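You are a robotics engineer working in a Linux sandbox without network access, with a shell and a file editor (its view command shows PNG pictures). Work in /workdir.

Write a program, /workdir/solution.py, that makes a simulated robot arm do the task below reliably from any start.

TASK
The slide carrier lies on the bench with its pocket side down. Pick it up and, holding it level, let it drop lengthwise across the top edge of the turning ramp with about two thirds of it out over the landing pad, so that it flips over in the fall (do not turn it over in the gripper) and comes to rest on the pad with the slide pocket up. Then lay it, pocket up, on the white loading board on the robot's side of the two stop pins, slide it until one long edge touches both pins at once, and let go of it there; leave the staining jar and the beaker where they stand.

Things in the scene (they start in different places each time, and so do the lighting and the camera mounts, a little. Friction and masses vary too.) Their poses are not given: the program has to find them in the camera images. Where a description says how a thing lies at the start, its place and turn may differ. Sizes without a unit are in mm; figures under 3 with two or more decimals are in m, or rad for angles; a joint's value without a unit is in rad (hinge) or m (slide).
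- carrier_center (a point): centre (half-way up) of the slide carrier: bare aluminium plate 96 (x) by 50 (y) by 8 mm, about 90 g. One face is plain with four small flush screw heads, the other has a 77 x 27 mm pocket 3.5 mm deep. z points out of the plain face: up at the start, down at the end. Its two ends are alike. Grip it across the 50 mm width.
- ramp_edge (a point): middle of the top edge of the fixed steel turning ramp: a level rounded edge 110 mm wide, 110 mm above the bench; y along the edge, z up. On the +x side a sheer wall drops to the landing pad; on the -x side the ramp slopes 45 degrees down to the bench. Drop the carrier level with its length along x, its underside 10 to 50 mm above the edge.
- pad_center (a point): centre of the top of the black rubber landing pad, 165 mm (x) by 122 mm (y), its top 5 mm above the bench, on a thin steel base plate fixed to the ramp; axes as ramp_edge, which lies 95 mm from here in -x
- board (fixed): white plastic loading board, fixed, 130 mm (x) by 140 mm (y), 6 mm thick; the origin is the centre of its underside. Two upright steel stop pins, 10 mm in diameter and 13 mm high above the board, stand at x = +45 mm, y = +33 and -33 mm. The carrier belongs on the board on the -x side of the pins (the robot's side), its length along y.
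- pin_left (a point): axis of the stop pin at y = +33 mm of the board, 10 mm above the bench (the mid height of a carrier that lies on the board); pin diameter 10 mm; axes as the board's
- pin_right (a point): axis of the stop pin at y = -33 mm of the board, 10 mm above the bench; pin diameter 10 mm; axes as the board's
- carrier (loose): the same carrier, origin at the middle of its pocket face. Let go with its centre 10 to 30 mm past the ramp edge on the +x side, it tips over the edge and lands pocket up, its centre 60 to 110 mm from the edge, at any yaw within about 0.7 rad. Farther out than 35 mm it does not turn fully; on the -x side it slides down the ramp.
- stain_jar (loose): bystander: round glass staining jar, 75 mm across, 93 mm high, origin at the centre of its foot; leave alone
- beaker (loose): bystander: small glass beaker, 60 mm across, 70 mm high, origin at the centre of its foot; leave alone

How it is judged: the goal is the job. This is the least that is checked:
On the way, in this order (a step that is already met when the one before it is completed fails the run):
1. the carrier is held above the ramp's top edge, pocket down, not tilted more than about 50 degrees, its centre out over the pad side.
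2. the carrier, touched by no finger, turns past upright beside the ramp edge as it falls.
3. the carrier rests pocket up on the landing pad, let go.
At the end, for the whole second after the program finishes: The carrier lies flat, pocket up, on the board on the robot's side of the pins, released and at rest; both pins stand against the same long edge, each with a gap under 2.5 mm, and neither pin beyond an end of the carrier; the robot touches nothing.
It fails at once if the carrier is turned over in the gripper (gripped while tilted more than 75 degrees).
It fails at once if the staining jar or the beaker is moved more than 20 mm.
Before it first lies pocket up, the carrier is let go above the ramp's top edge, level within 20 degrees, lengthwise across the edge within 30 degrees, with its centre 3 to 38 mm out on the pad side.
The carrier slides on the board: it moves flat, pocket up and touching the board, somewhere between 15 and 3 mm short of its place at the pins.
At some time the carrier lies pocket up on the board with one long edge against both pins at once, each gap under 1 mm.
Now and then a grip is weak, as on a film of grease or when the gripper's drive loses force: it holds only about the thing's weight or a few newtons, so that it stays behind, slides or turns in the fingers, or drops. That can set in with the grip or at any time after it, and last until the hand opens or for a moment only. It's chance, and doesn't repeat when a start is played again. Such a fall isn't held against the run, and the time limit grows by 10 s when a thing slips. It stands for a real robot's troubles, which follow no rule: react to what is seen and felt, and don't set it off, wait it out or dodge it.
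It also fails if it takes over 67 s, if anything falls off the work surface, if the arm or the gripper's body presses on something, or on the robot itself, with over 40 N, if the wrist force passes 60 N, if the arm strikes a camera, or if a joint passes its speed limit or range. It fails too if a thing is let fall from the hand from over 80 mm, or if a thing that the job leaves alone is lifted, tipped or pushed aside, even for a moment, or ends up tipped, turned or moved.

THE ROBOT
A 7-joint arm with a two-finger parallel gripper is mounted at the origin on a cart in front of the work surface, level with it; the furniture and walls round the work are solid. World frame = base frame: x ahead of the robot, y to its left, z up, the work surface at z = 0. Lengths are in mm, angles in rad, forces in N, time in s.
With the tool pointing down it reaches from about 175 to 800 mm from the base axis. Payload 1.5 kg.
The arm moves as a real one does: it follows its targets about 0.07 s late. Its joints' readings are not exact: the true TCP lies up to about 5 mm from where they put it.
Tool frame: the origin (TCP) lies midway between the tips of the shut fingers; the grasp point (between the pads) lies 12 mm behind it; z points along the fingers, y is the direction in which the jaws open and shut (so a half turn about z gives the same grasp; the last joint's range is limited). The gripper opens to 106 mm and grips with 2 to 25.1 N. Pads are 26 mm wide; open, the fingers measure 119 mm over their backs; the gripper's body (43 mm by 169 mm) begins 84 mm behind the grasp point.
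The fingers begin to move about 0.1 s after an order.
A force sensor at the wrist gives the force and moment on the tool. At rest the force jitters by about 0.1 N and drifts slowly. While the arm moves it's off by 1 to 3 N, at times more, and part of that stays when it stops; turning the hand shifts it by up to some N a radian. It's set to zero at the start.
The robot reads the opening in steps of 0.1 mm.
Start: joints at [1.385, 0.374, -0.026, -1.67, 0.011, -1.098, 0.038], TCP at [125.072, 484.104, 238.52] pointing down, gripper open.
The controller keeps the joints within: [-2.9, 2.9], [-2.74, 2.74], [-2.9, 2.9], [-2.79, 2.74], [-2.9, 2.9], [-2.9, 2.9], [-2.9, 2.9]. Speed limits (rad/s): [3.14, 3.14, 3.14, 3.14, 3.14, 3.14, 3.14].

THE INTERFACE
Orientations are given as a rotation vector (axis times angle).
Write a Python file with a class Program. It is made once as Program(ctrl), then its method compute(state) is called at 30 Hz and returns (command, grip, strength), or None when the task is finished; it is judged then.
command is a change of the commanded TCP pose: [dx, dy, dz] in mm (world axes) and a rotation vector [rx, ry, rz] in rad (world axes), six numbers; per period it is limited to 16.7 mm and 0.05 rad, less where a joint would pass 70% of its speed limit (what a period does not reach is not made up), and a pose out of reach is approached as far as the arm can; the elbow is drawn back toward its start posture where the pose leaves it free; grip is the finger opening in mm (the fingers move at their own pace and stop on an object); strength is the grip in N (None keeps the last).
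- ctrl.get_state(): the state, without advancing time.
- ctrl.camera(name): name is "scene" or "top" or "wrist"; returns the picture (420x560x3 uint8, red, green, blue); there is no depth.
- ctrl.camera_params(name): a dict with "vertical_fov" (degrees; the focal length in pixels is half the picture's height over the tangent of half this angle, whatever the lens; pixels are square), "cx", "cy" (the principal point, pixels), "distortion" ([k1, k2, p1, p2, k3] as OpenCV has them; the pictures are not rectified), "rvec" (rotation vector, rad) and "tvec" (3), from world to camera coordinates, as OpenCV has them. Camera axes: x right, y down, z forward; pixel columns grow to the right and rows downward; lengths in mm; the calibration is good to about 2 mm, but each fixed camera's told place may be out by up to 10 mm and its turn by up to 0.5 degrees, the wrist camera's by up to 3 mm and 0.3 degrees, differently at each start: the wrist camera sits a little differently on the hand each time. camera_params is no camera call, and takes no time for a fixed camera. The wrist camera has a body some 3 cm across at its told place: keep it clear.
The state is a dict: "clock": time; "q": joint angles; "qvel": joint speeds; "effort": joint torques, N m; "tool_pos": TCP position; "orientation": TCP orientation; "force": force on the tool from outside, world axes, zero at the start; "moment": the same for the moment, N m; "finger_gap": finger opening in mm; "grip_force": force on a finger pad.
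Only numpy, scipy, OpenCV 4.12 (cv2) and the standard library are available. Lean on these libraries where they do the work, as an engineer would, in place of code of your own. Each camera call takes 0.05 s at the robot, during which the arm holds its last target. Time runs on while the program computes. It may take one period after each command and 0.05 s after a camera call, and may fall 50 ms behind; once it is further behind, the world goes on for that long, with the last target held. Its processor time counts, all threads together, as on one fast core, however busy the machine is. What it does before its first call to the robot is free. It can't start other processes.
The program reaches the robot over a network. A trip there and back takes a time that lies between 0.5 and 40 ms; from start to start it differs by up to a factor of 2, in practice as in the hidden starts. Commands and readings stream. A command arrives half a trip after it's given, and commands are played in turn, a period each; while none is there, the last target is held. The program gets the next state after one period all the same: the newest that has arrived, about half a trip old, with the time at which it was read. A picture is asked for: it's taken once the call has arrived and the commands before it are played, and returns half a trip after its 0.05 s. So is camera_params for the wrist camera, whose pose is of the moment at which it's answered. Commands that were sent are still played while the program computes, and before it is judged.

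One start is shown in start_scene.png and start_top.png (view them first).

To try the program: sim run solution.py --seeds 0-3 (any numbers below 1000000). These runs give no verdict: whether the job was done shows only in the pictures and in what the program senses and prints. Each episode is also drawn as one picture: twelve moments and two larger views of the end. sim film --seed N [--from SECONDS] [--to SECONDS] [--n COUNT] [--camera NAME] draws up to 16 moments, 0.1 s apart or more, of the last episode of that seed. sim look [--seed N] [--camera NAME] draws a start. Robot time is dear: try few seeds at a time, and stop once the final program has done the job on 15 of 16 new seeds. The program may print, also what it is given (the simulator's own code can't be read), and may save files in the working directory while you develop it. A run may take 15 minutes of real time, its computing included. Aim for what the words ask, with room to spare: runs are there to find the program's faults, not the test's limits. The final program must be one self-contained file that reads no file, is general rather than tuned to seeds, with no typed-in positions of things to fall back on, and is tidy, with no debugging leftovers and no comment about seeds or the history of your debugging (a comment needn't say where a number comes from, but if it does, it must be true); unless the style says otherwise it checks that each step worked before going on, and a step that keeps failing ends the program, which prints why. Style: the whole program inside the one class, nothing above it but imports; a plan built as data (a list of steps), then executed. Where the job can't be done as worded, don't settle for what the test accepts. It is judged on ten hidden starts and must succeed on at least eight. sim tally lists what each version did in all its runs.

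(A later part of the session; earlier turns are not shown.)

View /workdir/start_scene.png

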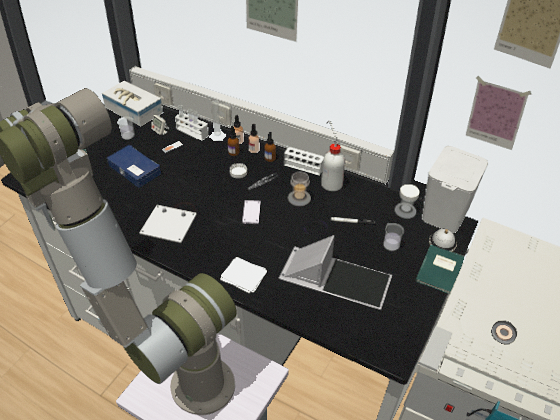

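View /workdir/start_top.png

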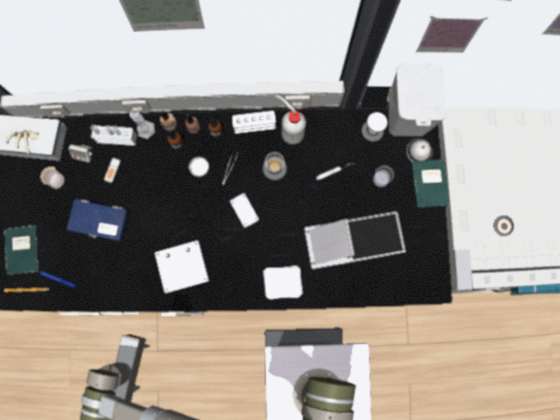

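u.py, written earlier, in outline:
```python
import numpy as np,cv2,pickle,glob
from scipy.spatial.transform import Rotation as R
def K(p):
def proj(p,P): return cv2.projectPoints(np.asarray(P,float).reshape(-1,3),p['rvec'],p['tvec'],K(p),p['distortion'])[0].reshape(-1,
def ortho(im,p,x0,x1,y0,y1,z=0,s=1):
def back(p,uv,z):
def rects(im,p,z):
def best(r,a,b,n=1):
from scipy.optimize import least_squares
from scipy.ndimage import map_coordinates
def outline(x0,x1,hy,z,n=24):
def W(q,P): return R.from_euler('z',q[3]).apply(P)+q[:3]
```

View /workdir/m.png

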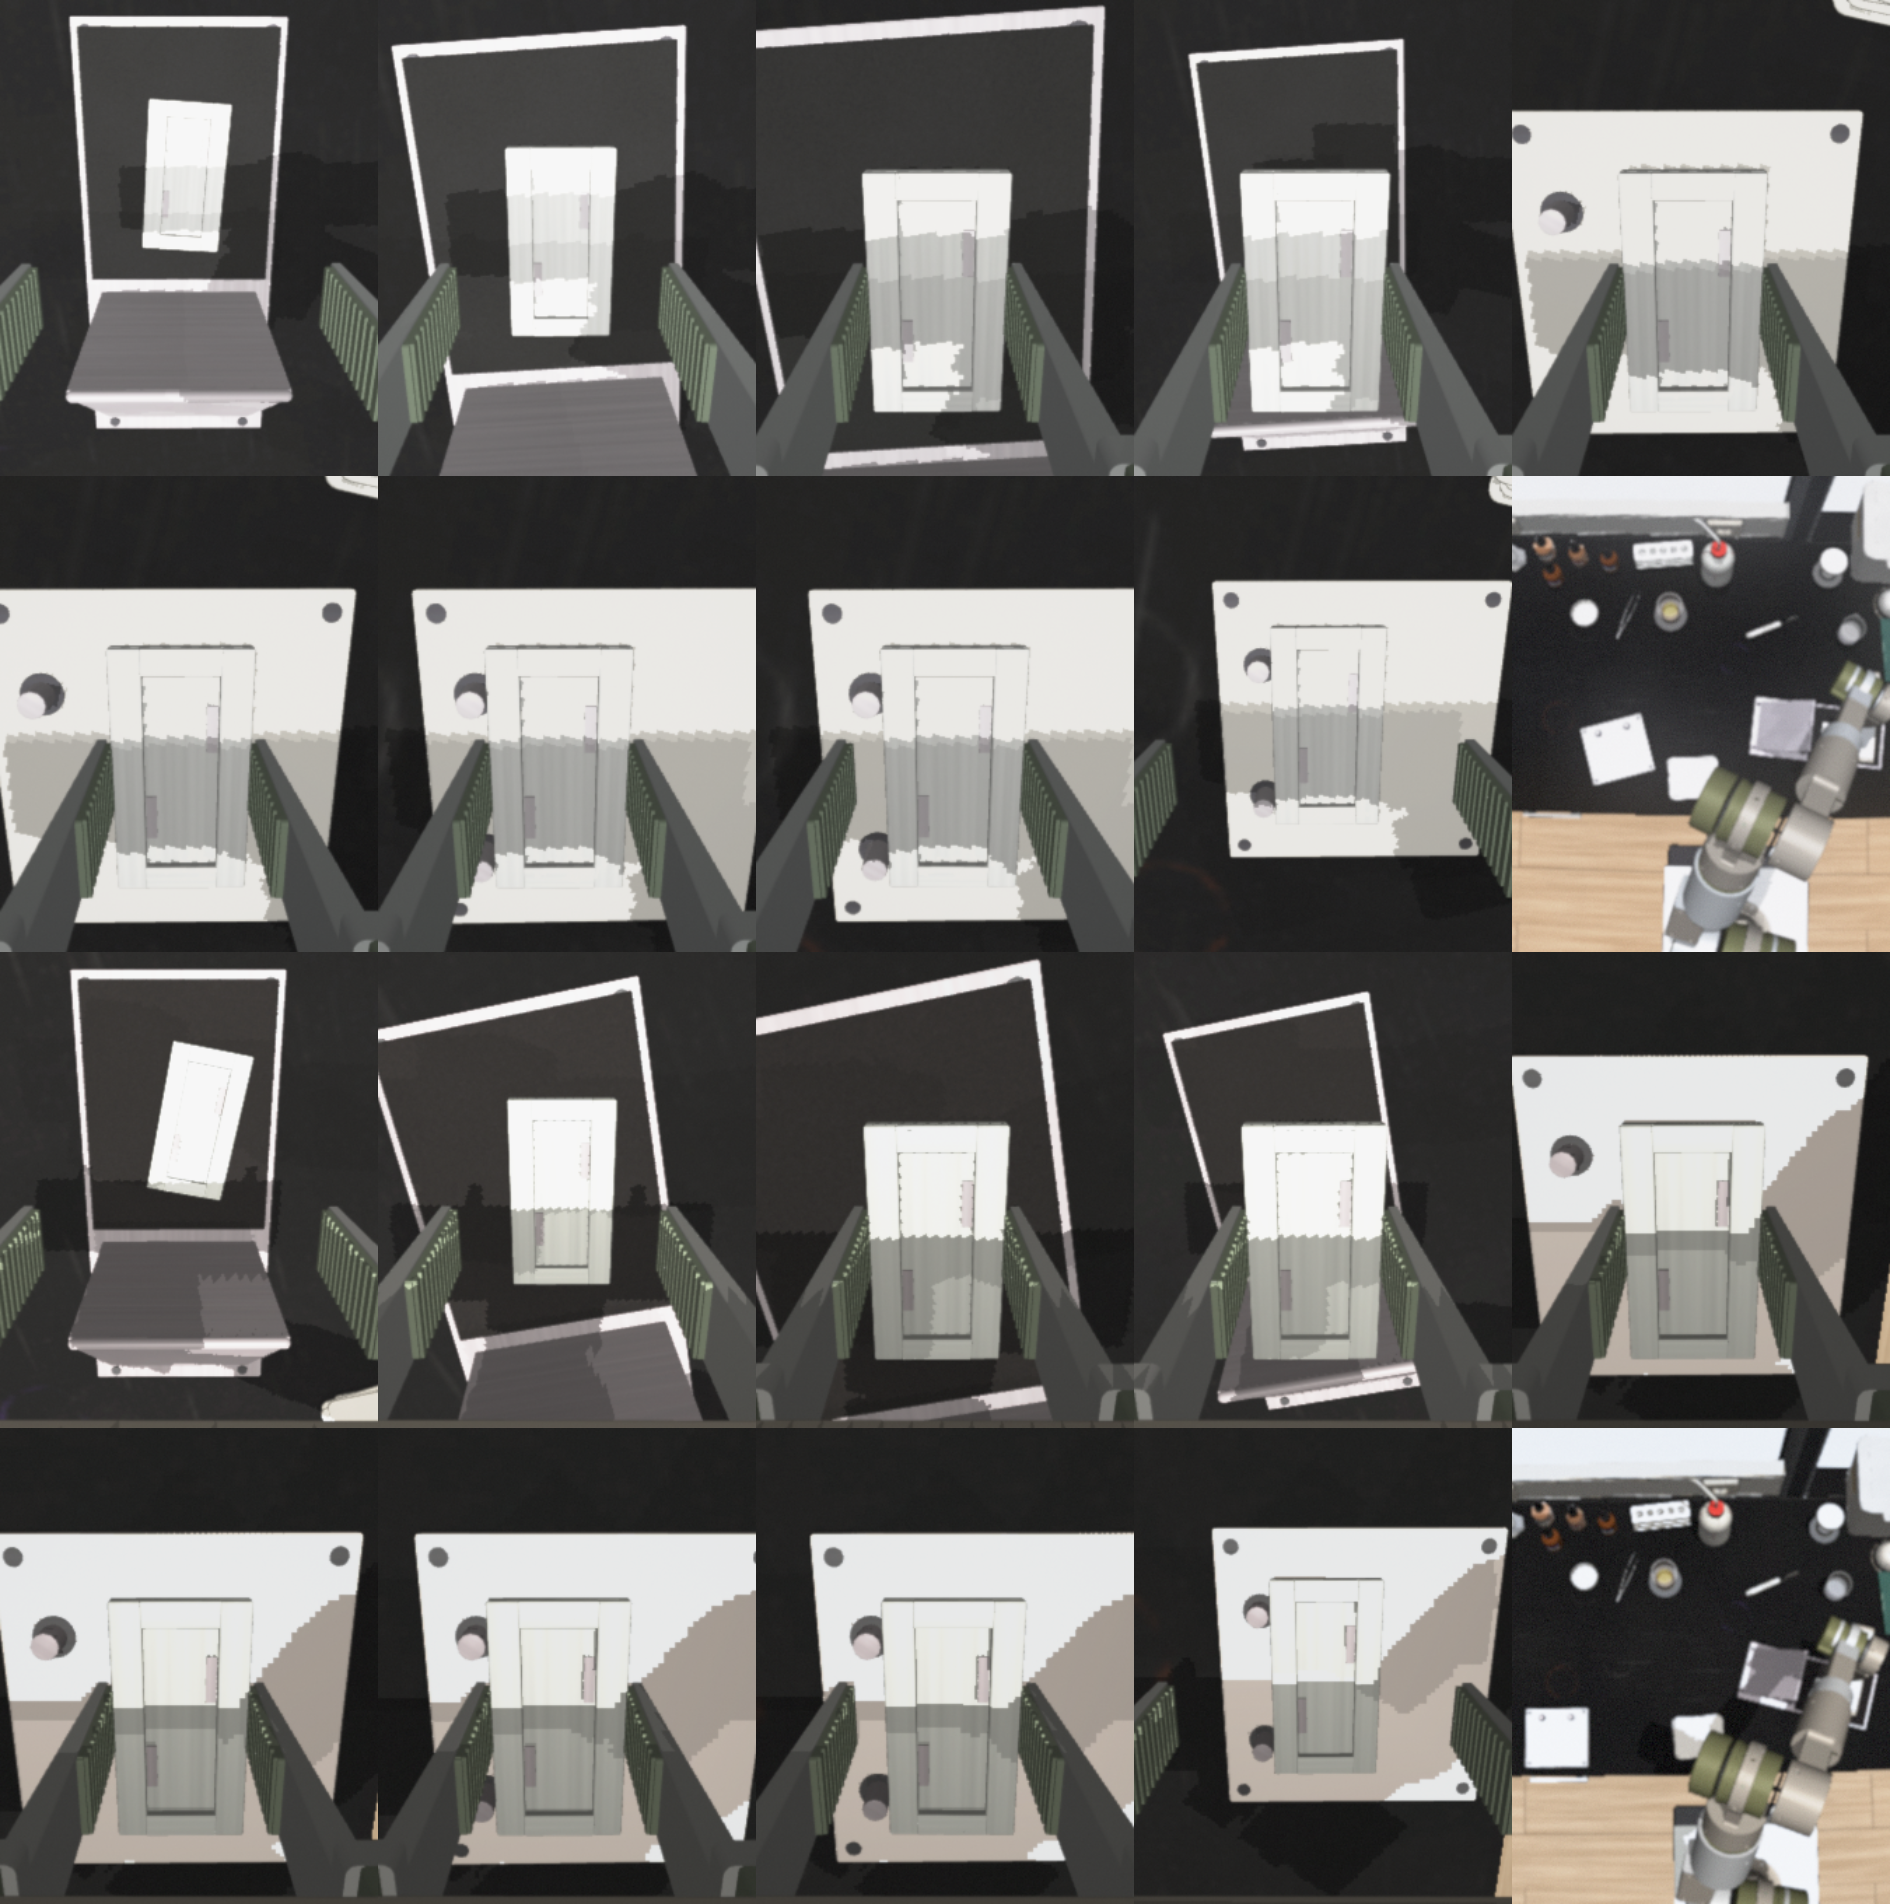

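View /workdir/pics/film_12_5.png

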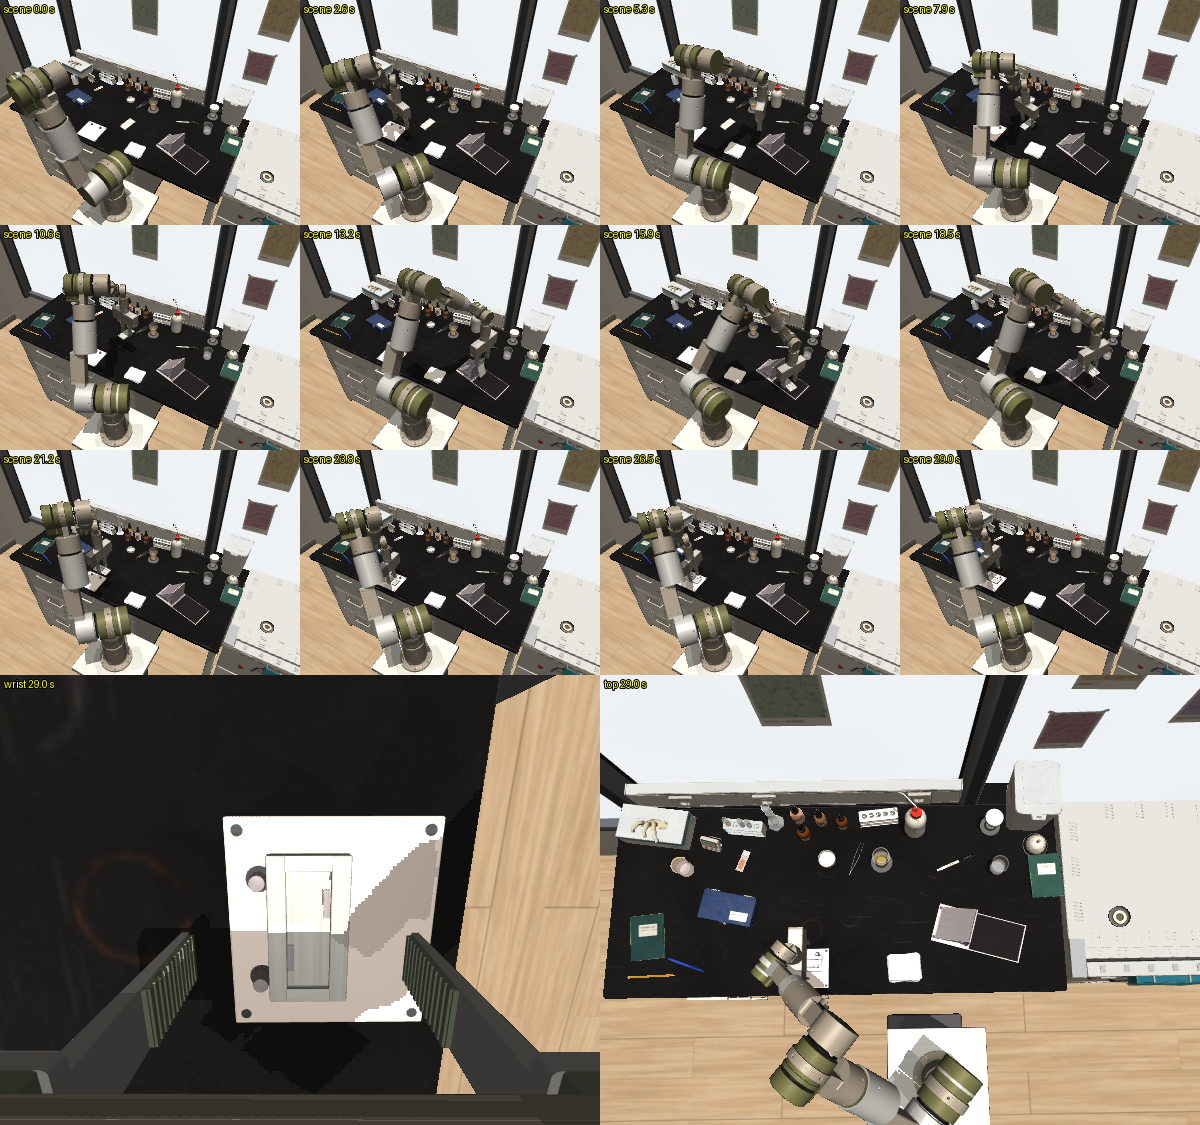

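```bash
cd /workdir; cat > solution.py <<'E'
from collections import Counter, namedtuple

import cv2
import numpy as np
from scipy.ndimage import map_coordinates
from scipy.optimize import least_squares
from scipy.spatial.transform import Rotation


class Program:
    """Flips the slide carrier over the turning ramp and slides it against the stop pins.

    The top camera finds the things roughly and the wrist camera exactly; heights and the
    contact with the pins are felt. Steps are generators that yield one command per period.
    A thing's pose is [x, y, z, yaw]. The hand's is [x, y, z, yaw, lean]: at that yaw the
    jaws shut across a carrier of the same yaw, and lean is a tilt about the jaws' axis.
    Units are mm, rad, N and s.
    """

    class Failure(Exception):
        """A step did not have its intended result."""

    Step = namedtuple("Step", "name action resume_at")
    View = namedtuple("View", "grey matrix")  # undistorted picture, 3x4 projection

    RATE = 30
    MAX_FAILURES = 3

    CARRIER_SIZE, CARRIER_THICKNESS = (96, 50), 8
    SCREWS = [(x, y, 0) for x in (-40, 40) for y in (-19, 19)]
    BOARD_SIZE, BOARD_TOP = (130, 140), 6
    PINS = [(45, 33, 10), (45, -33, 10)]
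    PIN_SPACING = 66
    SEATED_X, LAY_X = 15, -6  # carrier centre along the board's x: at the pins, when laid down
    PLATE_SIZE, PLATE_X, PLATE_TOP = (302, 132), 32, 2  # ramp's base plate, as seen in pictures
    PAD_SIZE, PAD_X, PAD_TOP = (165, 122), 95, 5
    EDGE_WIDTH, EDGE_Z = 110, 110
    DROP_X, DROP_Z = 18, EDGE_Z + 26

    BODY_SIZE, BODY_ABOVE_TCP, BODY_CLEARANCE = (43, 169), 96, 12
    WIDE, AJAR, SHUT, STRENGTH = 106, 76, 30, 25
    TRAVEL_Z, LOOK_Z, SEARCH_Z = 140, 75, 190
    LOOK_AHEAD = 45  # things are looked at this far from the TCP on the camera's side
    SPEED, CARRY_SPEED, TURN_SPEED = 450, 300, 1.4
    WRIST_RANGE = 2.3
    TOUCH_FORCE, SLIDE_PRESSURE, PIN_FORCE, COLLISION_FORCE = 4, 2.5, 8, 22

    # ---------------------------------------------------------------- plan and execution

    def __init__(self, ctrl):
        self.ctrl = ctrl
        self.state = ctrl.get_state()
        self.target = self.hand()
        self.home = self.target.copy()
        self.opening = self.WIDE
        self.holding = False
        self.board = self.ramp = self.carrier = self.free_spot = None
        self.pocket_up = False
        plan = [
            self.Step("survey", self.survey, "survey"),
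            self.Step("measure board", self.measure_board, "survey"),
            self.Step("measure ramp", self.measure_ramp, "survey"),
            self.Step("find carrier", self.find_carrier, "find carrier"),
            self.Step("pick carrier", self.pick, "find carrier"),
            self.Step("hold over edge", self.hold_over_edge, "find carrier"),
            self.Step("drop", self.drop, "find carrier"),
            self.Step("find landing", self.find_carrier, "find landing"),
            self.Step("check landing", self.check_landing, "find carrier"),
            self.Step("find turned carrier", self.find_carrier, "find turned carrier"),
            self.Step("check pocket", self.check_pocket_up, "find carrier"),
            self.Step("pick turned carrier", self.pick, "find turned carrier"),
            self.Step("lay on board", self.lay_on_board, "find turned carrier"),
            self.Step("slide to pins", self.slide_to_pins, "find turned carrier"),
            self.Step("let go", self.let_go, "find turned carrier"),
            self.Step("inspect", self.inspect, "find turned carrier"),
        ]
        self.commands = self.execute(plan)

    def compute(self, state):
        self.state = state
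        return next(self.commands, None)

    def execute(self, plan):
        """Runs the steps in turn; after a failure, frees the hand and resumes as planned."""
        names = [step.name for step in plan]
        failures = Counter()
        index, recovering = 0, False
        while index < len(plan):
            step = plan[index]
            try:
                if recovering:
                    yield from self.free_hand()
                yield from step.action() or ()
                index, recovering = index + 1, False
            except self.Failure as reason:
                failures[step.name] += 1
                print(f"{self.state['clock']:.1f} s: '{step.name}' failed: {reason}")
                if failures[step.name] >= self.MAX_FAILURES:
                    print(f"Giving up: '{step.name}' keeps failing.")
                    return
                index, recovering = names.index(step.resume_at), True
        print("Done: the carrier lies pocket up against both pins.")

    def require(self, condition, reason):
        if not condition:
            raise self.Failure(reason)

    # ---------------------------------------------------------------- steps

    def survey(self):
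        """Finds the board, the ramp and the carrier roughly in the top picture."""
        yield from self.travel(self.home)
        view = self.look("top")
        self.board = self.find_on_bench(view, "board", self.BOARD_SIZE, self.BOARD_TOP)
        self.carrier = self.find_on_bench(view, "carrier", self.CARRIER_SIZE,
                                          self.CARRIER_THICKNESS)
        self.free_spot = self.carrier.copy()
        plate = self.find_on_bench(view, "ramp", self.PLATE_SIZE, self.PLATE_TOP, 0.45)
        pad = [(self.PAD_X - self.PLATE_X, 0, 0)]
        plate = min(self.both_ways(plate), key=lambda p: self.sample(view, self.place(p, pad))[0])
        self.ramp = self.shifted(plate, (-self.PLATE_X, 0, -self.PLATE_TOP))

    def measure_board(self):
        yaw = self.hand_yaw(self.board, self.board[3] + np.pi / 2)
        yield from self.travel(self.viewpoint(self.board, yaw, self.TRAVEL_Z))
        view = self.look("wrist")
        top, _ = self.find_flat(view, [*self.board[:2], self.BOARD_TOP], 50, self.BOARD_SIZE)
        top = self.fit_outline(view, top, self.BOARD_SIZE, bright=True)
        choices = self.both_ways(self.shifted(top, (0, 0, -self.BOARD_TOP)))
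        shades = [self.spot_shades(view, pose, self.PINS, 12).mean() for pose in choices]
        self.require(min(shades) < 0.8, "no stop pins are seen on the board")
        self.board = choices[np.argmin(shades)]

    def measure_ramp(self):
        plate = self.shifted(self.ramp, (self.PLATE_X, 0, self.PLATE_TOP))
        yield from self.travel([*plate[:2], self.SEARCH_Z, self.ramp[3], 0])
        view = self.look("wrist")
        yaws = plate[3] + np.linspace(-0.1, 0.1, 11)
        plate, _ = self.find_flat(view, plate[:3], 50, self.PLATE_SIZE, yaws, bright_share=0.45)
        pad = self.shifted(plate, (self.PAD_X - self.PLATE_X, 0, self.PAD_TOP - self.PLATE_TOP))
        pad = self.fit_outline(view, pad, self.PAD_SIZE, bright=False)
        self.ramp = self.shifted(pad, (-self.PAD_X, 0, -self.PAD_TOP))

    def find_carrier(self):
        """Looks where the carrier should be, then round that place, then over the whole bench."""
        if (yield from self.look_closely()):
            return
        yield from self.travel(self.viewpoint(self.carrier, self.target[3], self.SEARCH_Z))
        self.carrier, score = self.find_flat(self.look("wrist"), self.resting_top(self.carrier),
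                                             170, self.CARRIER_SIZE, pixel=1.3)
        if score > 0.5 and (yield from self.look_closely()):
            return
        yield from self.travel(self.home)
        self.carrier = self.find_on_bench(self.look("top"), "carrier", self.CARRIER_SIZE,
                                          self.CARRIER_THICKNESS)
        self.require((yield from self.look_closely()), "the carrier is not seen from close by")

    def look_closely(self):
        """Updates the carrier's pose and upper face; tells whether the carrier was seen."""
        near_wall = self.on_pad(self.carrier, margin=40)
        yaw = self.ramp[3] if near_wall else self.hand_yaw(self.carrier, self.carrier[3])
        near_ramp = np.linalg.norm(self.carrier[:2] - self.ramp[:2]) < 200
        height = self.DROP_Z if near_ramp else self.LOOK_Z
        yield from self.travel(self.viewpoint(self.carrier, yaw, height))
        view = self.look("wrist")
        pose, score = self.find_flat(view, self.resting_top(self.carrier), 60, self.CARRIER_SIZE)
        if score < 0.62:
            return False
        self.carrier = pose
        self.pocket_up = np.median(self.spot_shades(view, pose, self.SCREWS, 5)) > 0.75
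        return True

    def pick(self):
        """Feels for the surface beside the carrier, grips it at its middle and lifts it."""
        xy, yaw = self.carrier[:2], self.hand_yaw(self.carrier, self.carrier[3])
        lean = self.lean_clear_of_ramp(xy, yaw)
        self.opening = self.AJAR
        yield from self.move([*xy, self.target[2], yaw, lean], settle=0)
        yield from self.move([*xy, 22, yaw, lean])
        yield from self.touch_down()
        yield from self.move_to_height(self.hand()[2] + 0.7, settle=0)
        yield from self.set_jaws(self.SHUT)
        self.require(abs(self.state["finger_gap"] - self.CARRIER_SIZE[1]) < 3,
                     "the jaws did not shut across the carrier")
        self.holding = True
        yield from self.move_to_height(self.TRAVEL_Z)
        self.check_hold()

    def hold_over_edge(self):
        spot = self.place(self.ramp, (self.DROP_X, 0, 0))
        yield from self.move([*spot[:2], self.DROP_Z, self.ramp[3], self.target[4]])
        overhang = self.local(self.ramp, self.check_hold())[0]
        if abs(overhang - self.DROP_X) > 3:
            yield from self.move(self.shifted(self.target, (self.DROP_X - overhang, 0, 0)))
            overhang = self.local(self.ramp, self.check_hold())[0]
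        self.require(abs(overhang - self.DROP_X) < 6, "the carrier is not in place over the edge")

    def drop(self):
        yield from self.set_jaws(self.WIDE)
        yield from self.wait(0.5)
        self.carrier = self.shifted(self.ramp, (self.PAD_X, 0, 0))

    def check_landing(self):
        self.require(self.on_pad(self.carrier), "the carrier came to rest off the pad")
        self.check_pocket_up()

    def check_pocket_up(self):
        self.require(self.pocket_up, "the carrier lies pocket down")

    def lay_on_board(self):
        spot = self.place(self.board, (self.LAY_X, 0, 0))
        yaw = self.hand_yaw(spot, self.board[3] + np.pi / 2)
        yield from self.travel([*spot[:2], self.BOARD_TOP + 14, yaw, self.target[4]])
        yield from self.touch_down()
        self.require(self.hand()[2] < self.BOARD_TOP + 12, "the carrier stopped above the board")

    def slide_to_pins(self):
        """Slides the carrier, lightly pressed down, and turns it until both pins bear on it."""
        ahead = self.turn(self.board[3]).apply([1, 0, 0])
        balanced = 0
        for _ in range(6 * self.RATE):
            force, moment = self.load()
            push = -force @ ahead
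            x, y, _ = self.local(self.board, self.hand())
            self.require(x < self.SEATED_X + 10, "the pins were not felt")
            self.require(self.state["finger_gap"] < self.CARRIER_SIZE[1] + 3, "the grip gave way")
            change = np.zeros(5)
            change[:3] = ahead * np.clip(0.12 * (self.PIN_FORCE - push), -0.4, 0.4)
            change[2] = np.clip(0.03 * (force[2] - self.SLIDE_PRESSURE), -0.1, 0.1)
            if push > 0.8 * self.PIN_FORCE:
                self.require(x > self.SEATED_X - 8, "the carrier stuck short of the pins")
                # One pin alone would push half the pin spacing off the middle.
                twist = moment @ self.turn(*self.target[3:]).apply([0, 0, 1])
                off_middle = y + 1000 * twist / push
                change[3] = np.clip(4e-5 * off_middle, -0.002, 0.002)
                balanced = balanced + 1 if abs(off_middle) < self.PIN_SPACING / 6 else 0
                if balanced >= 6:
                    return
            yield self.command(self.target + change)
        raise self.Failure("the carrier does not bear on both pins")

    def let_go(self):
        """Opens slowly, so that the rear pad leaves the carrier last, and withdraws upward."""
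        self.holding = False
        for self.opening in np.linspace(self.state["finger_gap"] - 2, self.AJAR, 18):
            yield self.command(self.target + [0, 0, 0.1, 0, 0])
        yield from self.set_jaws(self.AJAR)
        yield from self.move_to_height(self.LOOK_Z, settle=0)

    def inspect(self):
        """Checks in one picture of carrier and board that the carrier stayed at the pins."""
        self.opening = self.WIDE
        yield from self.move(self.viewpoint(self.board, self.target[3], self.LOOK_Z))
        view = self.look("wrist")
        top = self.fit_outline(view, self.shifted(self.board, (0, 0, self.BOARD_TOP)),
                               self.BOARD_SIZE, bright=True)
        seat = self.place(top, (self.SEATED_X, 0, self.CARRIER_THICKNESS))
        square = top[3] + np.pi / 2
        pose, score = self.find_flat(view, seat, 9, self.CARRIER_SIZE,
                                     square + np.linspace(-0.1, 0.1, 11), pixel=0.5)
        self.require(score > 0.4, "the carrier is not seen at the pins")
        gap = self.SEATED_X - self.local(top, pose)[0] + abs(pose[3] - square) * self.PIN_SPACING / 2
        self.require(gap < 2, f"the carrier lies {gap:.1f} mm from a pin")

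    def free_hand(self):
        """Opens the hand after a failure; a carrier still held aloft is set down first."""
        if self.holding and self.hand()[2] > 25:
            yaw = self.hand_yaw(self.free_spot, self.free_spot[3])
            yield from self.move_to_height(self.SEARCH_Z, settle=0)
            yield from self.travel([*self.free_spot[:2], 50, yaw, self.target[4]], self.SEARCH_Z)
            yield from self.touch_down()
        if self.opening == self.SHUT:
            yield from self.set_jaws(self.AJAR)
        if self.target[2] < self.DROP_Z:
            yield from self.move_to_height(self.TRAVEL_Z, settle=0)
        self.opening = self.WIDE

    def check_hold(self):
        """Checks that the carrier is level in the jaws and returns the centre of its top."""
        hand = self.hand()
        tilts = np.radians(np.arange(-40, 41, 5))
        scores, centres = self.match(self.look("wrist"), hand[:3] + [0, 0, 6],
                                     [self.turn(hand[3], tilt) for tilt in tilts],
                                     20, self.CARRIER_SIZE)
        best = np.argmax(scores - 0.3 * abs(tilts))
        self.require(scores[best] > 0.45 and abs(tilts[best]) < 0.2,
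                     "the carrier has turned in the fingers")
        self.require(abs(self.local(hand, centres[best])[0]) < 9,
                     "the carrier has slid in the fingers")
        return centres[best]

    # ---------------------------------------------------------------- motion and touch

    def hand(self):
        """The measured pose of the hand."""
        along = Rotation.from_rotvec(self.state["orientation"]).apply([1, 0, 0])
        return np.r_[self.state["tool_pos"], np.arctan2(along[1], along[0]), -np.arcsin(along[2])]

    def command(self, pose):
        """One period's command toward a hand pose; notices a carrier that has left the jaws."""
        if self.holding:
            self.carrier = self.hand()[:4]
            self.holding = self.state["finger_gap"] > self.CARRIER_SIZE[1] - 5
            self.require(self.holding, "the carrier slipped out of the fingers")
        turn = self.turn(*pose[3:]) * self.turn(*self.target[3:]).inv()
        change = np.r_[pose[:3] - self.target[:3], turn.as_rotvec()]
        self.target = pose
        return change, self.opening, self.STRENGTH

    def wait(self, seconds):
        for _ in range(round(seconds * self.RATE)):
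            yield self.command(self.target)

    def move(self, goal, settle=0.2):
        """Moves smoothly along a straight line; backs off if the hand runs into something."""
        start, way = self.target, np.asarray(goal, float) - self.target
        speed = self.CARRY_SPEED if self.holding else self.SPEED
        length, angle = np.linalg.norm(way[:3]), np.linalg.norm(way[3:])
        seconds = np.pi / 2 * max(length / speed, angle / self.TURN_SPEED, np.sqrt(length / 900))
        phases = np.linspace(0, np.pi, int(seconds * self.RATE) + 2)
        path = start + np.outer((1 - np.cos(phases)) / 2, way)
        limit = max(self.COLLISION_FORCE, np.linalg.norm(self.state["force"]) + 5)
        for index in range(1, len(path)):
            yield self.command(path[index])
            if np.linalg.norm(self.state["force"]) > limit:
                for pose in path[index - 1::-1][:10]:
                    yield self.command(pose)
                raise self.Failure("the hand ran into something")
        yield from self.wait(settle)

    def move_to_height(self, z, settle=0.2):
        yield from self.move([*self.target[:2], z, *self.target[3:]], settle)

    def travel(self, goal, height=DROP_Z):
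        """Goes up, across above the ramp and the glassware, and down to the goal."""
        if self.target[2] < height:
            yield from self.move_to_height(height, settle=0)
        if goal[2] < height:
            yield from self.move([*goal[:2], height, *goal[3:]], settle=0)
        yield from self.move(goal)

    def set_jaws(self, opening):
        """Orders an opening and waits until the fingers have stopped."""
        self.opening, self.holding = opening, False
        yield from self.wait(0.25)
        for _ in range(15):
            before = self.state["finger_gap"]
            yield from self.wait(0.1)
            if abs(self.state["finger_gap"] - before) < 0.25:
                break
        self.require(self.state["finger_gap"] > opening - 5, "the jaws did not open")

    def touch_down(self):
        """Takes the wrist's load as zero, then sinks slowly until something bears the hand."""
        readings = []
        for _ in range(4):
            readings.append([self.state["force"], self.state["moment"]])
            yield self.command(self.target)
        self.no_load = np.mean(readings, axis=0)
        felt = 0
        while felt < 3:
            self.require(self.target[2] > -10, "no surface was felt")
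            felt = felt + 1 if self.load()[0][2] > self.TOUCH_FORCE else 0
            yield self.command(self.target - [0, 0, 0 if felt else 0.45, 0, 0])

    def load(self):
        """Force and moment gained since just before the last touch-down."""
        return np.array([self.state["force"], self.state["moment"]]) - self.no_load

    # ---------------------------------------------------------------- geometry

    @staticmethod
    def turn(yaw, lean=0.0):
        return Rotation.from_euler("ZY", [yaw, lean])

    def place(self, pose, points):
        """World coordinates of points given in a pose's frame."""
        return self.turn(pose[3]).apply(points) + pose[:3]

    def local(self, pose, point):
        """Coordinates of a world point in a pose's frame."""
        return self.turn(-pose[3]).apply(point[:3] - pose[:3])

    def shifted(self, pose, offset):
        return np.r_[self.place(pose, offset), pose[3:]]

    @staticmethod
    def both_ways(pose):
        """The two poses, half a turn apart, that share a rectangular outline."""
        return [np.r_[pose[:3], pose[3] % np.pi - half_turn] for half_turn in (0, np.pi)]

    def hand_yaw(self, position, yaw):
        """Of the yaws giving the same grasp, the nearest that the last joint reaches easily."""
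        yaws = yaw + np.pi * np.arange(-2, 3)
        yaws = yaws[abs(yaws - np.arctan2(position[1], position[0])) < self.WRIST_RANGE]
        return yaws[np.argmin(abs(yaws - self.target[3]))]

    def viewpoint(self, position, yaw, z):
        return self.shifted(np.r_[position[:2], z, yaw, 0], (-self.LOOK_AHEAD, 0, 0))

    def on_pad(self, position, margin=0):
        offset = self.local(self.ramp, position)[:2] - [self.PAD_X, 0]
        return np.all(abs(offset) < np.divide(self.PAD_SIZE, 2) + margin)

    def resting_top(self, position):
        """The centre of the carrier's top if it lies flat below a position."""
        on_board = np.all(abs(self.local(self.board, position)[:2]) < np.divide(self.BOARD_SIZE, 2))
        floor = self.BOARD_TOP if on_board else self.PAD_TOP if self.on_pad(position) else 0
        bench = (self.board[2] + self.ramp[2]) / 2
        return np.r_[position[:2], bench + floor + self.CARRIER_THICKNESS]

    def lean_clear_of_ramp(self, xy, yaw):
        """The least lean at which the gripper's body stays clear of the ramp's top edge."""
        half = self.EDGE_WIDTH / 2
        edge = self.place(self.ramp, np.linspace((0, -half, 0), (0, half, 0), 56))
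        edge = self.turn(-yaw).apply(edge - [*xy, 0])[:, :2]
        for lean in sorted(np.linspace(-0.4, 0.4, 17), key=abs):
            body = [self.BODY_ABOVE_TCP * np.sin(lean), 0]
            gaps = np.maximum(abs(edge - body) - np.divide(self.BODY_SIZE, 2), 0)
            if np.linalg.norm(gaps, axis=1).min() > self.BODY_CLEARANCE:
                return lean
        raise self.Failure("the carrier lies too close to the ramp's wall to be gripped")

    # ---------------------------------------------------------------- vision

    def look(self, camera):
        picture, params = self.ctrl.camera(camera), self.ctrl.camera_params(camera)
        focal = len(picture) / 2 / np.tan(np.radians(params["vertical_fov"]) / 2)
        lens = np.array([[focal, 0, params["cx"]], [0, focal, params["cy"]], [0, 0, 1]])
        grey = cv2.undistort(picture.mean(axis=2, dtype=np.float32), lens,
                             np.asarray(params["distortion"], float))
        mount = np.c_[Rotation.from_rotvec(params["rvec"]).as_matrix(), params["tvec"]]
        return self.View(cv2.GaussianBlur(grey, (0, 0), 0.6), lens @ mount)

    @staticmethod
    def project(view, points):
        rays = points @ view.matrix[:, :3].T + view.matrix[:, 3]
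        return rays[..., :2] / rays[..., 2:]

    def sample(self, view, points):
        """Grey values at world points."""
        pixels = self.project(view, points)
        return map_coordinates(view.grey, [pixels[..., 1], pixels[..., 0]], order=1, mode="nearest")

    def spot_shades(self, view, pose, spots, radius):
        """For each spot, the grey of its darker part as a share of the grey on a ring round it."""
        angles = np.linspace(0, 2 * np.pi, 16, endpoint=False)
        ring = radius * np.c_[np.cos(angles), np.sin(angles), np.zeros(16)]
        centres = self.place(pose, spots)[:, None]
        inner = np.percentile(self.sample(view, centres + 0.3 * ring), 25, axis=1)
        return inner / (np.median(self.sample(view, centres + ring), axis=1) + 1)

    def match(self, view, origin, turns, reach, size, pixel=1.0, contrast=3.0, bright_share=1.0):
        """Seeks a rectangle within reach of origin, in the xy plane of each given rotation.

        Returns the best score and centre for each rotation. The score is the share of the
        outline along which the picture has an edge (of either sign, so that the carrier is
        found on white as on black), less a penalty for a wrong share of bright area inside.
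        """
        half_x, half_y = np.round(np.divide(size, 2 * pixel)).astype(int)
        span = int(reach / pixel)
        mid_x, mid_y = span + half_x + 4, span + half_y + 4

        def window(image, dx=0, dy=0):
            return image[mid_y + dy - span:mid_y + dy + span + 1,
                         mid_x + dx - span:mid_x + dx + span + 1]

        def edge_share(across, along, kernel, box):
            crest = across >= cv2.dilate(across, kernel)
            strength = np.clip((across - 2 * along) / contrast - 0.25, 0, 1) * crest
            return cv2.blur(cv2.dilate(strength, kernel), box)

        scores, centres = [], []
        for turn in turns:
            axes = turn.as_matrix()[:, :2] * pixel
            plane = np.vstack([np.c_[axes, origin - axes @ [mid_x, mid_y]], [0, 0, 1]])
            flat = cv2.warpPerspective(view.grey, view.matrix @ plane,
                                       (2 * mid_x + 1, 2 * mid_y + 1),
                                       flags=cv2.INTER_LINEAR | cv2.WARP_INVERSE_MAP)
            slope_x = abs(cv2.Sobel(flat, -1, 1, 0, scale=1 / (8 * pixel)))
            slope_y = abs(cv2.Sobel(flat, -1, 0, 1, scale=1 / (8 * pixel)))
            ends = edge_share(slope_x, slope_y, np.ones((1, 3), np.uint8), (3, 2 * half_y - 3))
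            sides = edge_share(slope_y, slope_x, np.ones((3, 1), np.uint8), (2 * half_x - 3, 3))
            bright = cv2.blur((flat > 80).astype(np.float32), (2 * half_x - 3, 2 * half_y - 3))
            score = (window(ends, dx=half_x) + window(ends, dx=-half_x)
                     + window(sides, dy=half_y) + window(sides, dy=-half_y)) / 4
            _, best, _, at = cv2.minMaxLoc(score - abs(window(bright) - bright_share))
            scores.append(best)
            centres.append(origin + axes @ np.subtract(at, span))
        return np.array(scores), np.array(centres)

    def find_flat(self, view, origin, reach, size, yaws=np.arange(0, np.pi, 0.05), **options):
        """Pose and score of the best level rectangle within reach of origin, at its height."""
        scores, centres = self.match(view, origin, map(self.turn, yaws), reach, size, **options)
        best = np.argmax(scores)
        yaws = yaws[best] + np.linspace(-0.04, 0.04, 17)
        scores, centres = self.match(view, centres[best], map(self.turn, yaws), 4, size, **options)
        good = scores > scores.max() - 0.01
        return np.r_[centres[good].mean(axis=0), yaws[good].mean()], scores.max()

    def find_on_bench(self, view, name, size, z, bright_share=1.0):
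        """Seeks a rectangle in the top picture, over the arm's workspace ahead of its base."""
        pose, score = self.find_flat(view, [500, 0, z], 550, size, pixel=3.0, contrast=2.0,
                                     bright_share=bright_share)
        self.require(score > 0.5, f"the {name} is not seen on the bench")
        return pose

    def fit_outline(self, view, pose, size, bright):
        """Refines the pose of a level rectangle that is brighter, or darker, than its surround."""
        corners = np.array([(-1, -1, 0), (1, -1, 0), (1, 1, 0), (-1, 1, 0)]) * [*size, 0] / 2
        outline = np.vstack([np.linspace(a, b, 28)[2:-2]
                             for a, b in zip(corners, np.roll(corners, -1, axis=0))])
        normals = np.repeat([(0, -1, 0), (1, 0, 0), (0, 1, 0), (-1, 0, 0)], 24, axis=0)
        eye = -np.linalg.solve(view.matrix[:, :3], view.matrix[:, 3])

        def misfit(trial, rays):
            seen = eye + rays * (trial[2] - eye[2]) / rays[:, 2:]
            return np.sum((self.turn(-trial[3]).apply(seen - trial[:3]) - outline) * normals, axis=1)

        for reach in (12, 4):
            offsets = np.arange(-reach, reach + 0.1, 0.25)
            probes = outline[:, None] + normals[:, None] * offsets[:, None]
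            probes = self.place(pose, probes.reshape(-1, 3)).reshape(probes.shape)
            grey = np.sqrt(self.sample(view, probes))
            fall = (grey[:, :-8] - grey[:, 8:]) * (1 if bright else -1)
            edge = probes[np.arange(len(probes)), fall.argmax(axis=1) + 4]
            fit = least_squares(misfit, pose, args=(edge - eye,), loss="cauchy",
                                x_scale=[1, 1, 1, 0.01])
            pose = fit.x
        self.require(np.mean(abs(fit.fun) < 1) > 0.7, "the outline in the picture does not fit")
        return pose
E
cat > off.py <<'E'
from u import *
from solution import Program
import time
class C:
    def __init__(s,st): s.st=st
    def get_state(s): return s.st
    def camera(s,n): return s.im
    def camera_params(s,n): return s.p
def mk(im,p,st):
    c=C(st);c.im,c.p=im,p;P=Program(c);return P,P.look('x')
E
cat > t1.py <<'E'
from off import *
cv2.setNumThreads(1)
for f in sorted(glob.glob('d/p0*')):
    d=pickle.load(open(f,'rb'));P,v=mk(*d['top'],d['st']);t=time.time()
    print([P.find_flat(v,[500,0,z],550,s,pixel=3.,contrast=2.,bright_share=b) for s,z,b in(((96,50),8,1),((130,140),6,1),((302,132),2,.45))],time.time()-t)
for f in sorted(glob.glob('d/p[12]*')):
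    d=pickle.load(open(f,'rb'))[0];print(f)
    for k in d:
        P,v=mk(*d[k]);h=P.hand();t=time.time()
        if k in('car','land','land2','end','open'):
            q,s=P.find_flat(v,np.r_[h[:2],10 if k=='car' else 15],60,(96,50));print(k,q,round(s,2),P.spot_shades(v,q,P.SCREWS,5),round(time.time()-t,2))
        if k in('lift','over','lift2','above'):
            s,c=P.match(v,h[:3]+[0,0,6],[P.turn(h[3],a) for a in np.radians(np.arange(-40,41,5))],20,(96,50));print(k,s.round(2),P.local(h,c[8]))
        if k=='ramp': print(k,P.find_flat(v,np.r_[h[:2],2],50,(302,132),bright_share=.45),'false',P.find_flat(v,np.r_[h[:2],10],170,(96,50),pixel=1.3))
        if k=='board':
            q,s=P.find_flat(v,np.r_[h[:2],6],50,(130,140));print(k,q,s,P.fit_outline(v,q,(130,140),True),'false',P.find_flat(v,np.r_[h[:2],14],80,(96,50)))
E
python3 t1.py | sed 's/np.float64//g;s/array//g'
```

```text
[(([456.952, 188.645,   8.   ,   0.083]), (0.7924402952194214)), (([528.181, -91.032,   6.   ,   2.943]), (0.8210177421569824)), (([ 510.699, -171.507,    2.   ,    1.37 ]), (0.8670042753219604))] 1.3173789978027344
[(([456.941, 241.733,   8.   ,   2.73 ]), (0.7500000596046448)), (([538.381,  -7.542,   6.   ,   1.308]), (0.8504228591918945)), (([513.021, -87.678,   2.   ,   1.292]), (0.8160720467567444))] 1.3331553936004639
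[(([529.466, 124.234,   8.   ,   0.463]), (0.7608311176300049)), (([482.   , 279.448,   6.   ,   0.138]), (0.8860105276107788)), (([ 466.129, -223.163,    2.   ,    1.527]), (0.8386815786361694))] 1.2663428783416748
[(([524.317, 255.134,   8.   ,   2.643]), (0.7608311176300049)), (([453.358, 410.558,   6.   ,   3.034]), (0.8072414398193359)), (([563.634,  -0.808,   2.   ,   1.693]), (0.8080803751945496))] 1.3281598091125488
[(([580.374, 148.58 ,   8.   ,   2.723]), (0.7614942789077759)), (([ 471.259, -116.662,    6.   ,    2.938]), (0.8323879837989807)), (([ 455.631, -197.495,    2.   ,    1.377]), (0.7694970965385437))] 0.7696123123168945
[(([593.267, 145.023,   8.   ,   3.013]), (0.7672414183616638)), (([ 463.235, -105.078,    6.   ,    3.043]), (0.8426360487937927)), (([ 456.39 , -184.973,    2.   ,    1.49 ]), (0.7919192314147949))] 0.8222484588623047
[(([506.019, 251.71 ,   8.   ,   2.928]), (0.7557471394538879)), (([477.849, -68.574,   6.   ,   1.3  ]), (0.8159569501876831)), (([ 453.456, -148.963,    2.   ,    1.295]), (0.8566860556602478))] 0.7831921577453613
[(([540.509, 262.417,   8.   ,   2.87 ]), (0.7528735995292664)), (([484.253, -27.679,   6.   ,   0.223]), (0.8225750923156738)), (([ 498.052, -107.062,    2.   ,    1.765]), (0.855968177318573))] 1.084409475326538
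d/p1_1799215022006.pkl
board [407.389 441.314   6.      3.1  ] 0.881188154220581 [407.945 441.629   8.472   3.106] false (([396.23 , 485.817,  14.   ,   3.107]), (0.5179211497306824))
car [445.372 235.613  10.      2.732] 0.97 [0.454 0.464 0.448 0.464] 0.07
ramp (([503.329, -94.465,   2.   ,   1.302]), (0.7712103128433228)) false (([533.875, -47.486,  10.   ,   2.807]), (0.4753909707069397))
lift [0.22 0.29 0.34 0.39 0.46 0.55 0.65 0.68 0.83 0.64 0.59 0.54 0.48 0.48 0.44 0.45 0.45] [-1. -1.  6.]
over [0.33 0.37 0.41 0.46 0.53 0.59 0.63 0.68 0.74 0.64 0.53 0.49 0.43 0.38 0.41 0.4  0.47] [-2. -1.  6.]
d/p1_1799215048337.pkl
board [407.824 268.098   6.      0.285] 0.6755800247192383 [408.758 267.594  10.477   0.285] false (([366.7  , 276.332,  14.   ,   1.853]), (0.5252420902252197))
car [594.637 143.358  10.      3.02 ] 0.87 [0.473 0.455 0.406 0.41 ] 0.07
ramp (([ 449.285, -196.46 ,    2.   ,    1.47 ]), (0.6377780437469482)) false (([478.618, -74.747,  10.   ,   3.054]), (0.5562702417373657))
lift [0.25 0.34 0.51 0.45 0.51 0.58 0.65 0.68 0.69 0.73 0.56 0.5  0.45 0.45 0.44 0.42 0.39] [-1. -2.  6.]
over [0.34 0.45 0.47 0.56 0.54 0.56 0.62 0.68 0.65 0.8  0.59 0.5  0.44 0.41 0.39 0.38 0.45] [-4. -2.  6.]
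d/p2_1799215417079.pkl
board [407.465 267.281   6.      0.284] 0.6776107549667358 [408.631 267.757  10.421   0.284] false (([452.629, 258.804,  14.   ,   1.855]), (0.51241135597229))
ramp (([ 449.351, -184.627,    2.   ,    1.47 ]), (0.6444016695022583)) false (([477.587, -75.361,  10.   ,   3.042]), (0.5483026504516602))
car [592.775 143.154  10.      3.007] 0.86 [0.466 0.462 0.416 0.405] 0.06
lift [0.24 0.34 0.45 0.46 0.53 0.59 0.65 0.68 0.64 0.81 0.58 0.51 0.43 0.42 0.39 0.38 0.39] [ 0. -2.  6.]
over [0.33 0.45 0.46 0.54 0.52 0.56 0.6  0.63 0.61 0.82 0.58 0.51 0.46 0.42 0.4  0.39 0.43] [ 0. -1.  6.]
land [ 441.257 -237.177   15.       1.417] 0.82 [0.996 0.996 1.    1.   ] 0.06
land2 [ 440.507 -236.085   15.       1.413] 0.83 [0.996 0.996 0.996 0.986] 0.07
lift2 [0.38 0.45 0.52 0.54 0.56 0.6  0.75 0.71 0.7  0.8  0.76 0.76 0.72 0.7  0.69 0.67 0.7 ] [-10.  -1.   6.]
above [0.29 0.39 0.42 0.48 0.53 0.62 0.7  0.69 0.61 0.71 0.63 0.68 0.77 0.74 0.72 0.7  0.6 ] [-1. -2.  6.]
open [421.979 271.782  15.      1.85 ] 0.65 [0.996 0.996 0.996 1.139] 0.12
end [422.008 271.247  15.      1.84 ] 0.64 [0.995 0.996 1.041 1.042] 0.1
d/p2_1799215417983.pkl
board [353.498 416.379   6.      0.005] 0.9384973645210266 [353.398 416.101   7.455   0.003] false (([369.498, 459.379,  14.   ,   0.005]), (0.5052169561386108))
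ramp (([ 454.18 , -156.639,    2.   ,    1.295]), (0.741803765296936)) false (([ 483.329, -108.774,   10.   ,    2.875]), (0.5173779129981995))
car [509.48  247.084  10.      2.923] 0.93 [0.47  0.485 0.437 0.433] 0.11
lift [0.34 0.41 0.35 0.42 0.49 0.54 0.78 0.72 0.95 0.66 0.57 0.5  0.44 0.42 0.39 0.4  0.4 ] [-1. -2.  6.]
over [0.28 0.41 0.45 0.44 0.44 0.54 0.62 0.64 0.91 0.65 0.53 0.47 0.42 0.39 0.37 0.35 0.37] [-1. -2.  6.]
land [ 427.817 -208.49    15.       1.105] 1.0 [0.996 0.996 1.016 1.003] 0.11
land2 [ 426.087 -207.257   15.       1.105] 0.99 [0.996 0.996 0.986 1.014] 0.11
lift2 [0.31 0.42 0.45 0.5  0.56 0.6  0.81 0.68 0.91 0.67 0.66 0.69 0.68 0.64 0.64 0.63 0.61] [-1. -1.  6.]
above [0.29 0.4  0.43 0.48 0.51 0.55 0.75 0.63 0.95 0.76 0.89 0.75 0.66 0.54 0.58 0.56 0.72] [-1. -2.  6.]
open [364.988 416.701  15.      1.58 ] 0.86 [0.997 0.998 1.008 1.006] 0.12
end [364.378 416.156  15.      1.573] 0.9 [0.997 0.997 1.011 1.005] 0.11
```

```bash
cd /workdir; python3 - <<'E'
s=open('solution.py').read()
def rep(a,b):
    global s
    assert s.count(a)==1,a
    s=s.replace(a,b)
def between(a,b,new):
    global s
    i=s.index(a);j=s.index(b,i);s=s[:i]+new+s[j:]
between('        self.board = self.find_on_bench(view, "board"','    def measure_board','''        plate = self.find_on_bench(view, "ramp", self.PLATE_SIZE, self.PLATE_TOP, self.PLATE_BRIGHT)
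        pad = [(self.PAD_X - self.PLATE_X, 0, 0)]
        plate = min(self.both_ways(plate), key=lambda p: self.sample(view, self.place(p, pad))[0])
        self.ramp = self.shifted(plate, (-self.PLATE_X, 0, -self.PLATE_TOP))
        self.black_out(view, plate, self.PLATE_SIZE)  # the ramp's slope is much like the board
        self.board = self.find_on_bench(view, "board", self.BOARD_SIZE, self.BOARD_TOP)
        self.carrier = self.find_on_bench(view, "carrier", self.CARRIER_SIZE,
                                          self.CARRIER_THICKNESS)
        self.free_spot = self.carrier.copy()

''')
between('    def check_hold','    # ------','''    def check_hold(self):
        """Checks that the carrier is level and central in the jaws; returns its centre."""
        hand = self.hand()
        planes = [(hand[:3] + [0, 0, z], self.turn(hand[3], tilt))
                  for z in range(1, 14, 2) for tilt in (-0.07, 0, 0.07)]
        scores, centres = self.match(self.look("wrist"), planes, 7, self.CARRIER_SIZE, contrast=8.0)
        self.require(scores.max() > 0.65, "the carrier has turned or slid in the fingers")
        return centres[np.argmax(scores)]

''')
rep('    PAD_SIZE, PAD_X','    PLATE_BRIGHT = 0.45  # share of the plate\'s area that the black pad leaves bright\n    PAD_SIZE, PAD_X')
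rep('''self.PLATE_SIZE, yaws, bright_share=0.45)''','''self.PLATE_SIZE, yaws,
                                  bright_share=self.PLATE_BRIGHT)''')
rep('def match(self, view, origin, turns, reach','def match(self, view, planes, reach')
rep('Seeks a rectangle within reach of origin, in the xy plane of each given rotation.','Seeks a rectangle in each plane (origin, rotation), within reach of its origin.')
rep('for each rotation. The','for each plane. The')
rep('for turn in turns:','for origin, turn in planes:')
between('        """Pose and score of the best level','    def find_on_bench','''        """Pose and score of the best level rectangle within reach of origin, near its height."""
        scores, centres = self.match(view, [(origin, self.turn(yaw)) for yaw in yaws], reach, size,
                                     **options)
        best = np.argmax(scores)
        ray = self.eye(view) - centres[best]
        trials = np.array([[*(centres[best] + ray * rise / ray[2]), yaws[best] + twist]
                           for rise in (-4, 0, 4, 8) for twist in np.linspace(-0.04, 0.04, 11)])
        scores, trials[:, :3] = self.match(view, [(t[:3], self.turn(t[3])) for t in trials], 4,
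                                           size, **options)
        return trials[scores > scores.max() - 0.015].mean(axis=0), scores.max()

''')
rep('''        eye = -np.linalg.solve(view.matrix[:, :3], view.matrix[:, 3])
''','''        eye = self.eye(view)
''')
rep('''    def sample(self''','''    @staticmethod
    def eye(view):
        return -np.linalg.solve(view.matrix[:, :3], view.matrix[:, 3])

    def black_out(self, view, pose, size):
        pixels = self.project(view, self.place(pose, self.corners(np.add(size, 30))))
        cv2.fillConvexPoly(view.grey, np.round(pixels).astype(np.int32), 0)

    def sample(self''')
rep('''        corners = np.array([(-1, -1, 0), (1, -1, 0), (1, 1, 0), (-1, 1, 0)]) * [*size, 0] / 2
''','''        corners = self.corners(size)
''')
rep('''    @staticmethod
    def both_ways''','''    @staticmethod
    def corners(size):
        return np.array([(-1, -1, 0), (1, -1, 0), (1, 1, 0), (-1, 1, 0)]) * [*size, 0] / 2

    @staticmethod
    def both_ways''')
rep('pixel=3.0, contrast=2.0','pixel=2.5, contrast=5.0')
open('solution.py','w').write(s)
E
cat > t1.py <<'E'
from off import *
cv2.setNumThreads(1)
for f in sorted(glob.glob('d/p0*')):
    d=pickle.load(open(f,'rb'));P,v=mk(*d['top'],d['st']);t=time.time();o=[]
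    for s,z,b in(((302,132),2,.45),((130,140),6,1),((96,50),8,1)):
        q,sc=P.find_flat(v,[500,0,z],550,s,pixel=2.5,contrast=5.,bright_share=b);P.black_out(v,q,s)
        q2,s2=P.find_flat(v,[500,0,z],550,s,pixel=2.5,contrast=5.,bright_share=b);o+=[q.round(1),round(sc,2),q2[:2].round(),round(s2,2),'|']
    print(*o,round(time.time()-t,1))
for f in sorted(glob.glob('d/p[12]*')):
    d=pickle.load(open(f,'rb'))[0];print(f)
    for k in d:
        P,v=mk(*d[k]);h=P.hand();t=time.time()
        if k in('car','land','land2','end','open'):
            q,s=P.find_flat(v,np.r_[h[:2],10 if k=='car' else 15],60,(96,50));print(k,q,round(s,2),round(time.time()-t,2))
        if k in('lift','over','lift2','above'):
            print(k,np.array([P.match(v,[(h[:3]+[0,0,z],P.turn(h[3],a+b)) for z in range(1,14,2) for b in(-.07,0,.07)],7,(96,50),contrast=8.)[0].max() for a in np.radians([-40,-30,-20,-15,0,15,20,30,40])]))
E
python3 t1.py | sed 's/np.float64//g;s/array//g'
```

```text
[ 509.6 -170.7    6.     1.4] 0.72 [535. 438.] 0.4 | [542.8 360.   14.    0.1] 0.8 [ -15. -238.] 0.48 | [454.5 190.1  16.    0.1] 0.74 [ -29. -142.] 0.63 | 4.3
[510.4 -87.9  10.    1.3] 0.72 [ 733. -383.] 0.41 | [415.5 449.7  14.    3.1] 0.76 [  3. 120.] 0.48 | [454.3 242.   14.3   2.7] 0.74 [353. 135.] 0.65 | 4.2
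[ 464.5 -223.4   10.     1.5] 0.71 [399. 263.] 0.45 | [479.4 279.4  14.    0.1] 0.84 [891. 197.] 0.45 | [527.7 124.2  10.8   0.4] 0.75 [337. 144.] 0.61 | 4.1
[561.9  -2.    3.    1.7] 0.66 [463. 487.] 0.41 | [453.7 406.6  14.    3. ] 0.8 [  21. -223.] 0.48 | [523.3 253.6  11.2   2.7] 0.74 [348. 133.] 0.63 | 4.2
[ 452.3 -198.2    6.     1.4] 0.71 [445. 529.] 0.41 | [454.1 449.5  10.4   0.1] 0.83 [73. 99.] 0.43 | [578.4 147.4  16.    2.7] 0.79 [335. 134.] 0.63 | 3.5
[ 452.3 -184.5    8.7    1.5] 0.67 [429. 193.] 0.4 | [406.3 266.2  13.4   0.3] 0.83 [  -1. -230.] 0.47 | [591.2 143.4  11.2   3. ] 0.75 [344. 125.] 0.67 | 4.2
[ 454.4 -149.8   10.     1.3] 0.74 [328. 497.] 0.43 | [347.1 416.3  12.4  -0. ] 0.82 [896. 180.] 0.46 | [501.7 251.   16.    2.9] 0.78 [342. 130.] 0.66 | 4.1
[ 495.6 -106.4    8.7    1.8] 0.71 [463. 512.] 0.34 | [466.6 433.7  13.    0. ] 0.71 [92. 87.] 0.45 | [540.9 261.1  13.    2.8] 0.71 [ 679. -378.] 0.59 | 4.0
d/p1_1799215022006.pkl
car [445.372 235.613  10.      2.73 ] 0.97 0.08
lift [0.17  0.262 0.523 0.591 0.868 0.575 0.524 0.445 0.614]
over [0.332 0.351 0.578 0.61  0.819 0.546 0.478 0.421 0.672]
d/p1_1799215048337.pkl
car [595.802 143.202  14.      3.016] 0.92 0.12
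lift [0.215 0.313 0.567 0.63  0.886 0.601 0.508 0.475 0.581]
over [0.298 0.368 0.544 0.591 0.841 0.592 0.485 0.405 0.547]
d/p2_1799215417079.pkl
car [593.836 143.014  11.333   3.019] 0.86 0.12
lift [0.208 0.252 0.568 0.648 0.935 0.627 0.507 0.471 0.562]
over [0.276 0.344 0.538 0.585 0.923 0.599 0.477 0.414 0.604]
land [ 441.218 -238.06    19.       1.404] 1.0 0.11
land2 [ 440.359 -237.12    19.       1.404] 0.97 0.12
lift2 [0.291 0.343 0.597 0.774 0.91  0.812 0.749 0.669 0.63 ]
above [0.233 0.283 0.525 0.643 0.617 0.736 0.737 0.706 0.686]
open [422.275 271.398  19.      1.858] 0.7 0.15
end [422.531 270.722  19.      1.866] 0.66 0.16
d/p2_1799215417983.pkl
car [509.48  247.084  10.      2.926] 0.93 0.13
lift [0.282 0.383 0.554 0.627 0.929 0.575 0.508 0.41  0.482]
over [0.228 0.286 0.527 0.596 0.864 0.546 0.479 0.397 0.489]
land [ 427.817 -208.49    15.       1.104] 0.98 0.12
land2 [ 426.087 -207.257   15.       1.104] 0.98 0.11
lift2 [0.283 0.36  0.592 0.784 0.926 0.689 0.673 0.637 0.621]
above [0.211 0.293 0.573 0.67  0.865 0.824 0.79  0.718 0.701]
open [364.738 416.704  15.      1.58 ] 0.86 0.14
end [364.378 416.156  15.      1.574] 0.91 0.13
```

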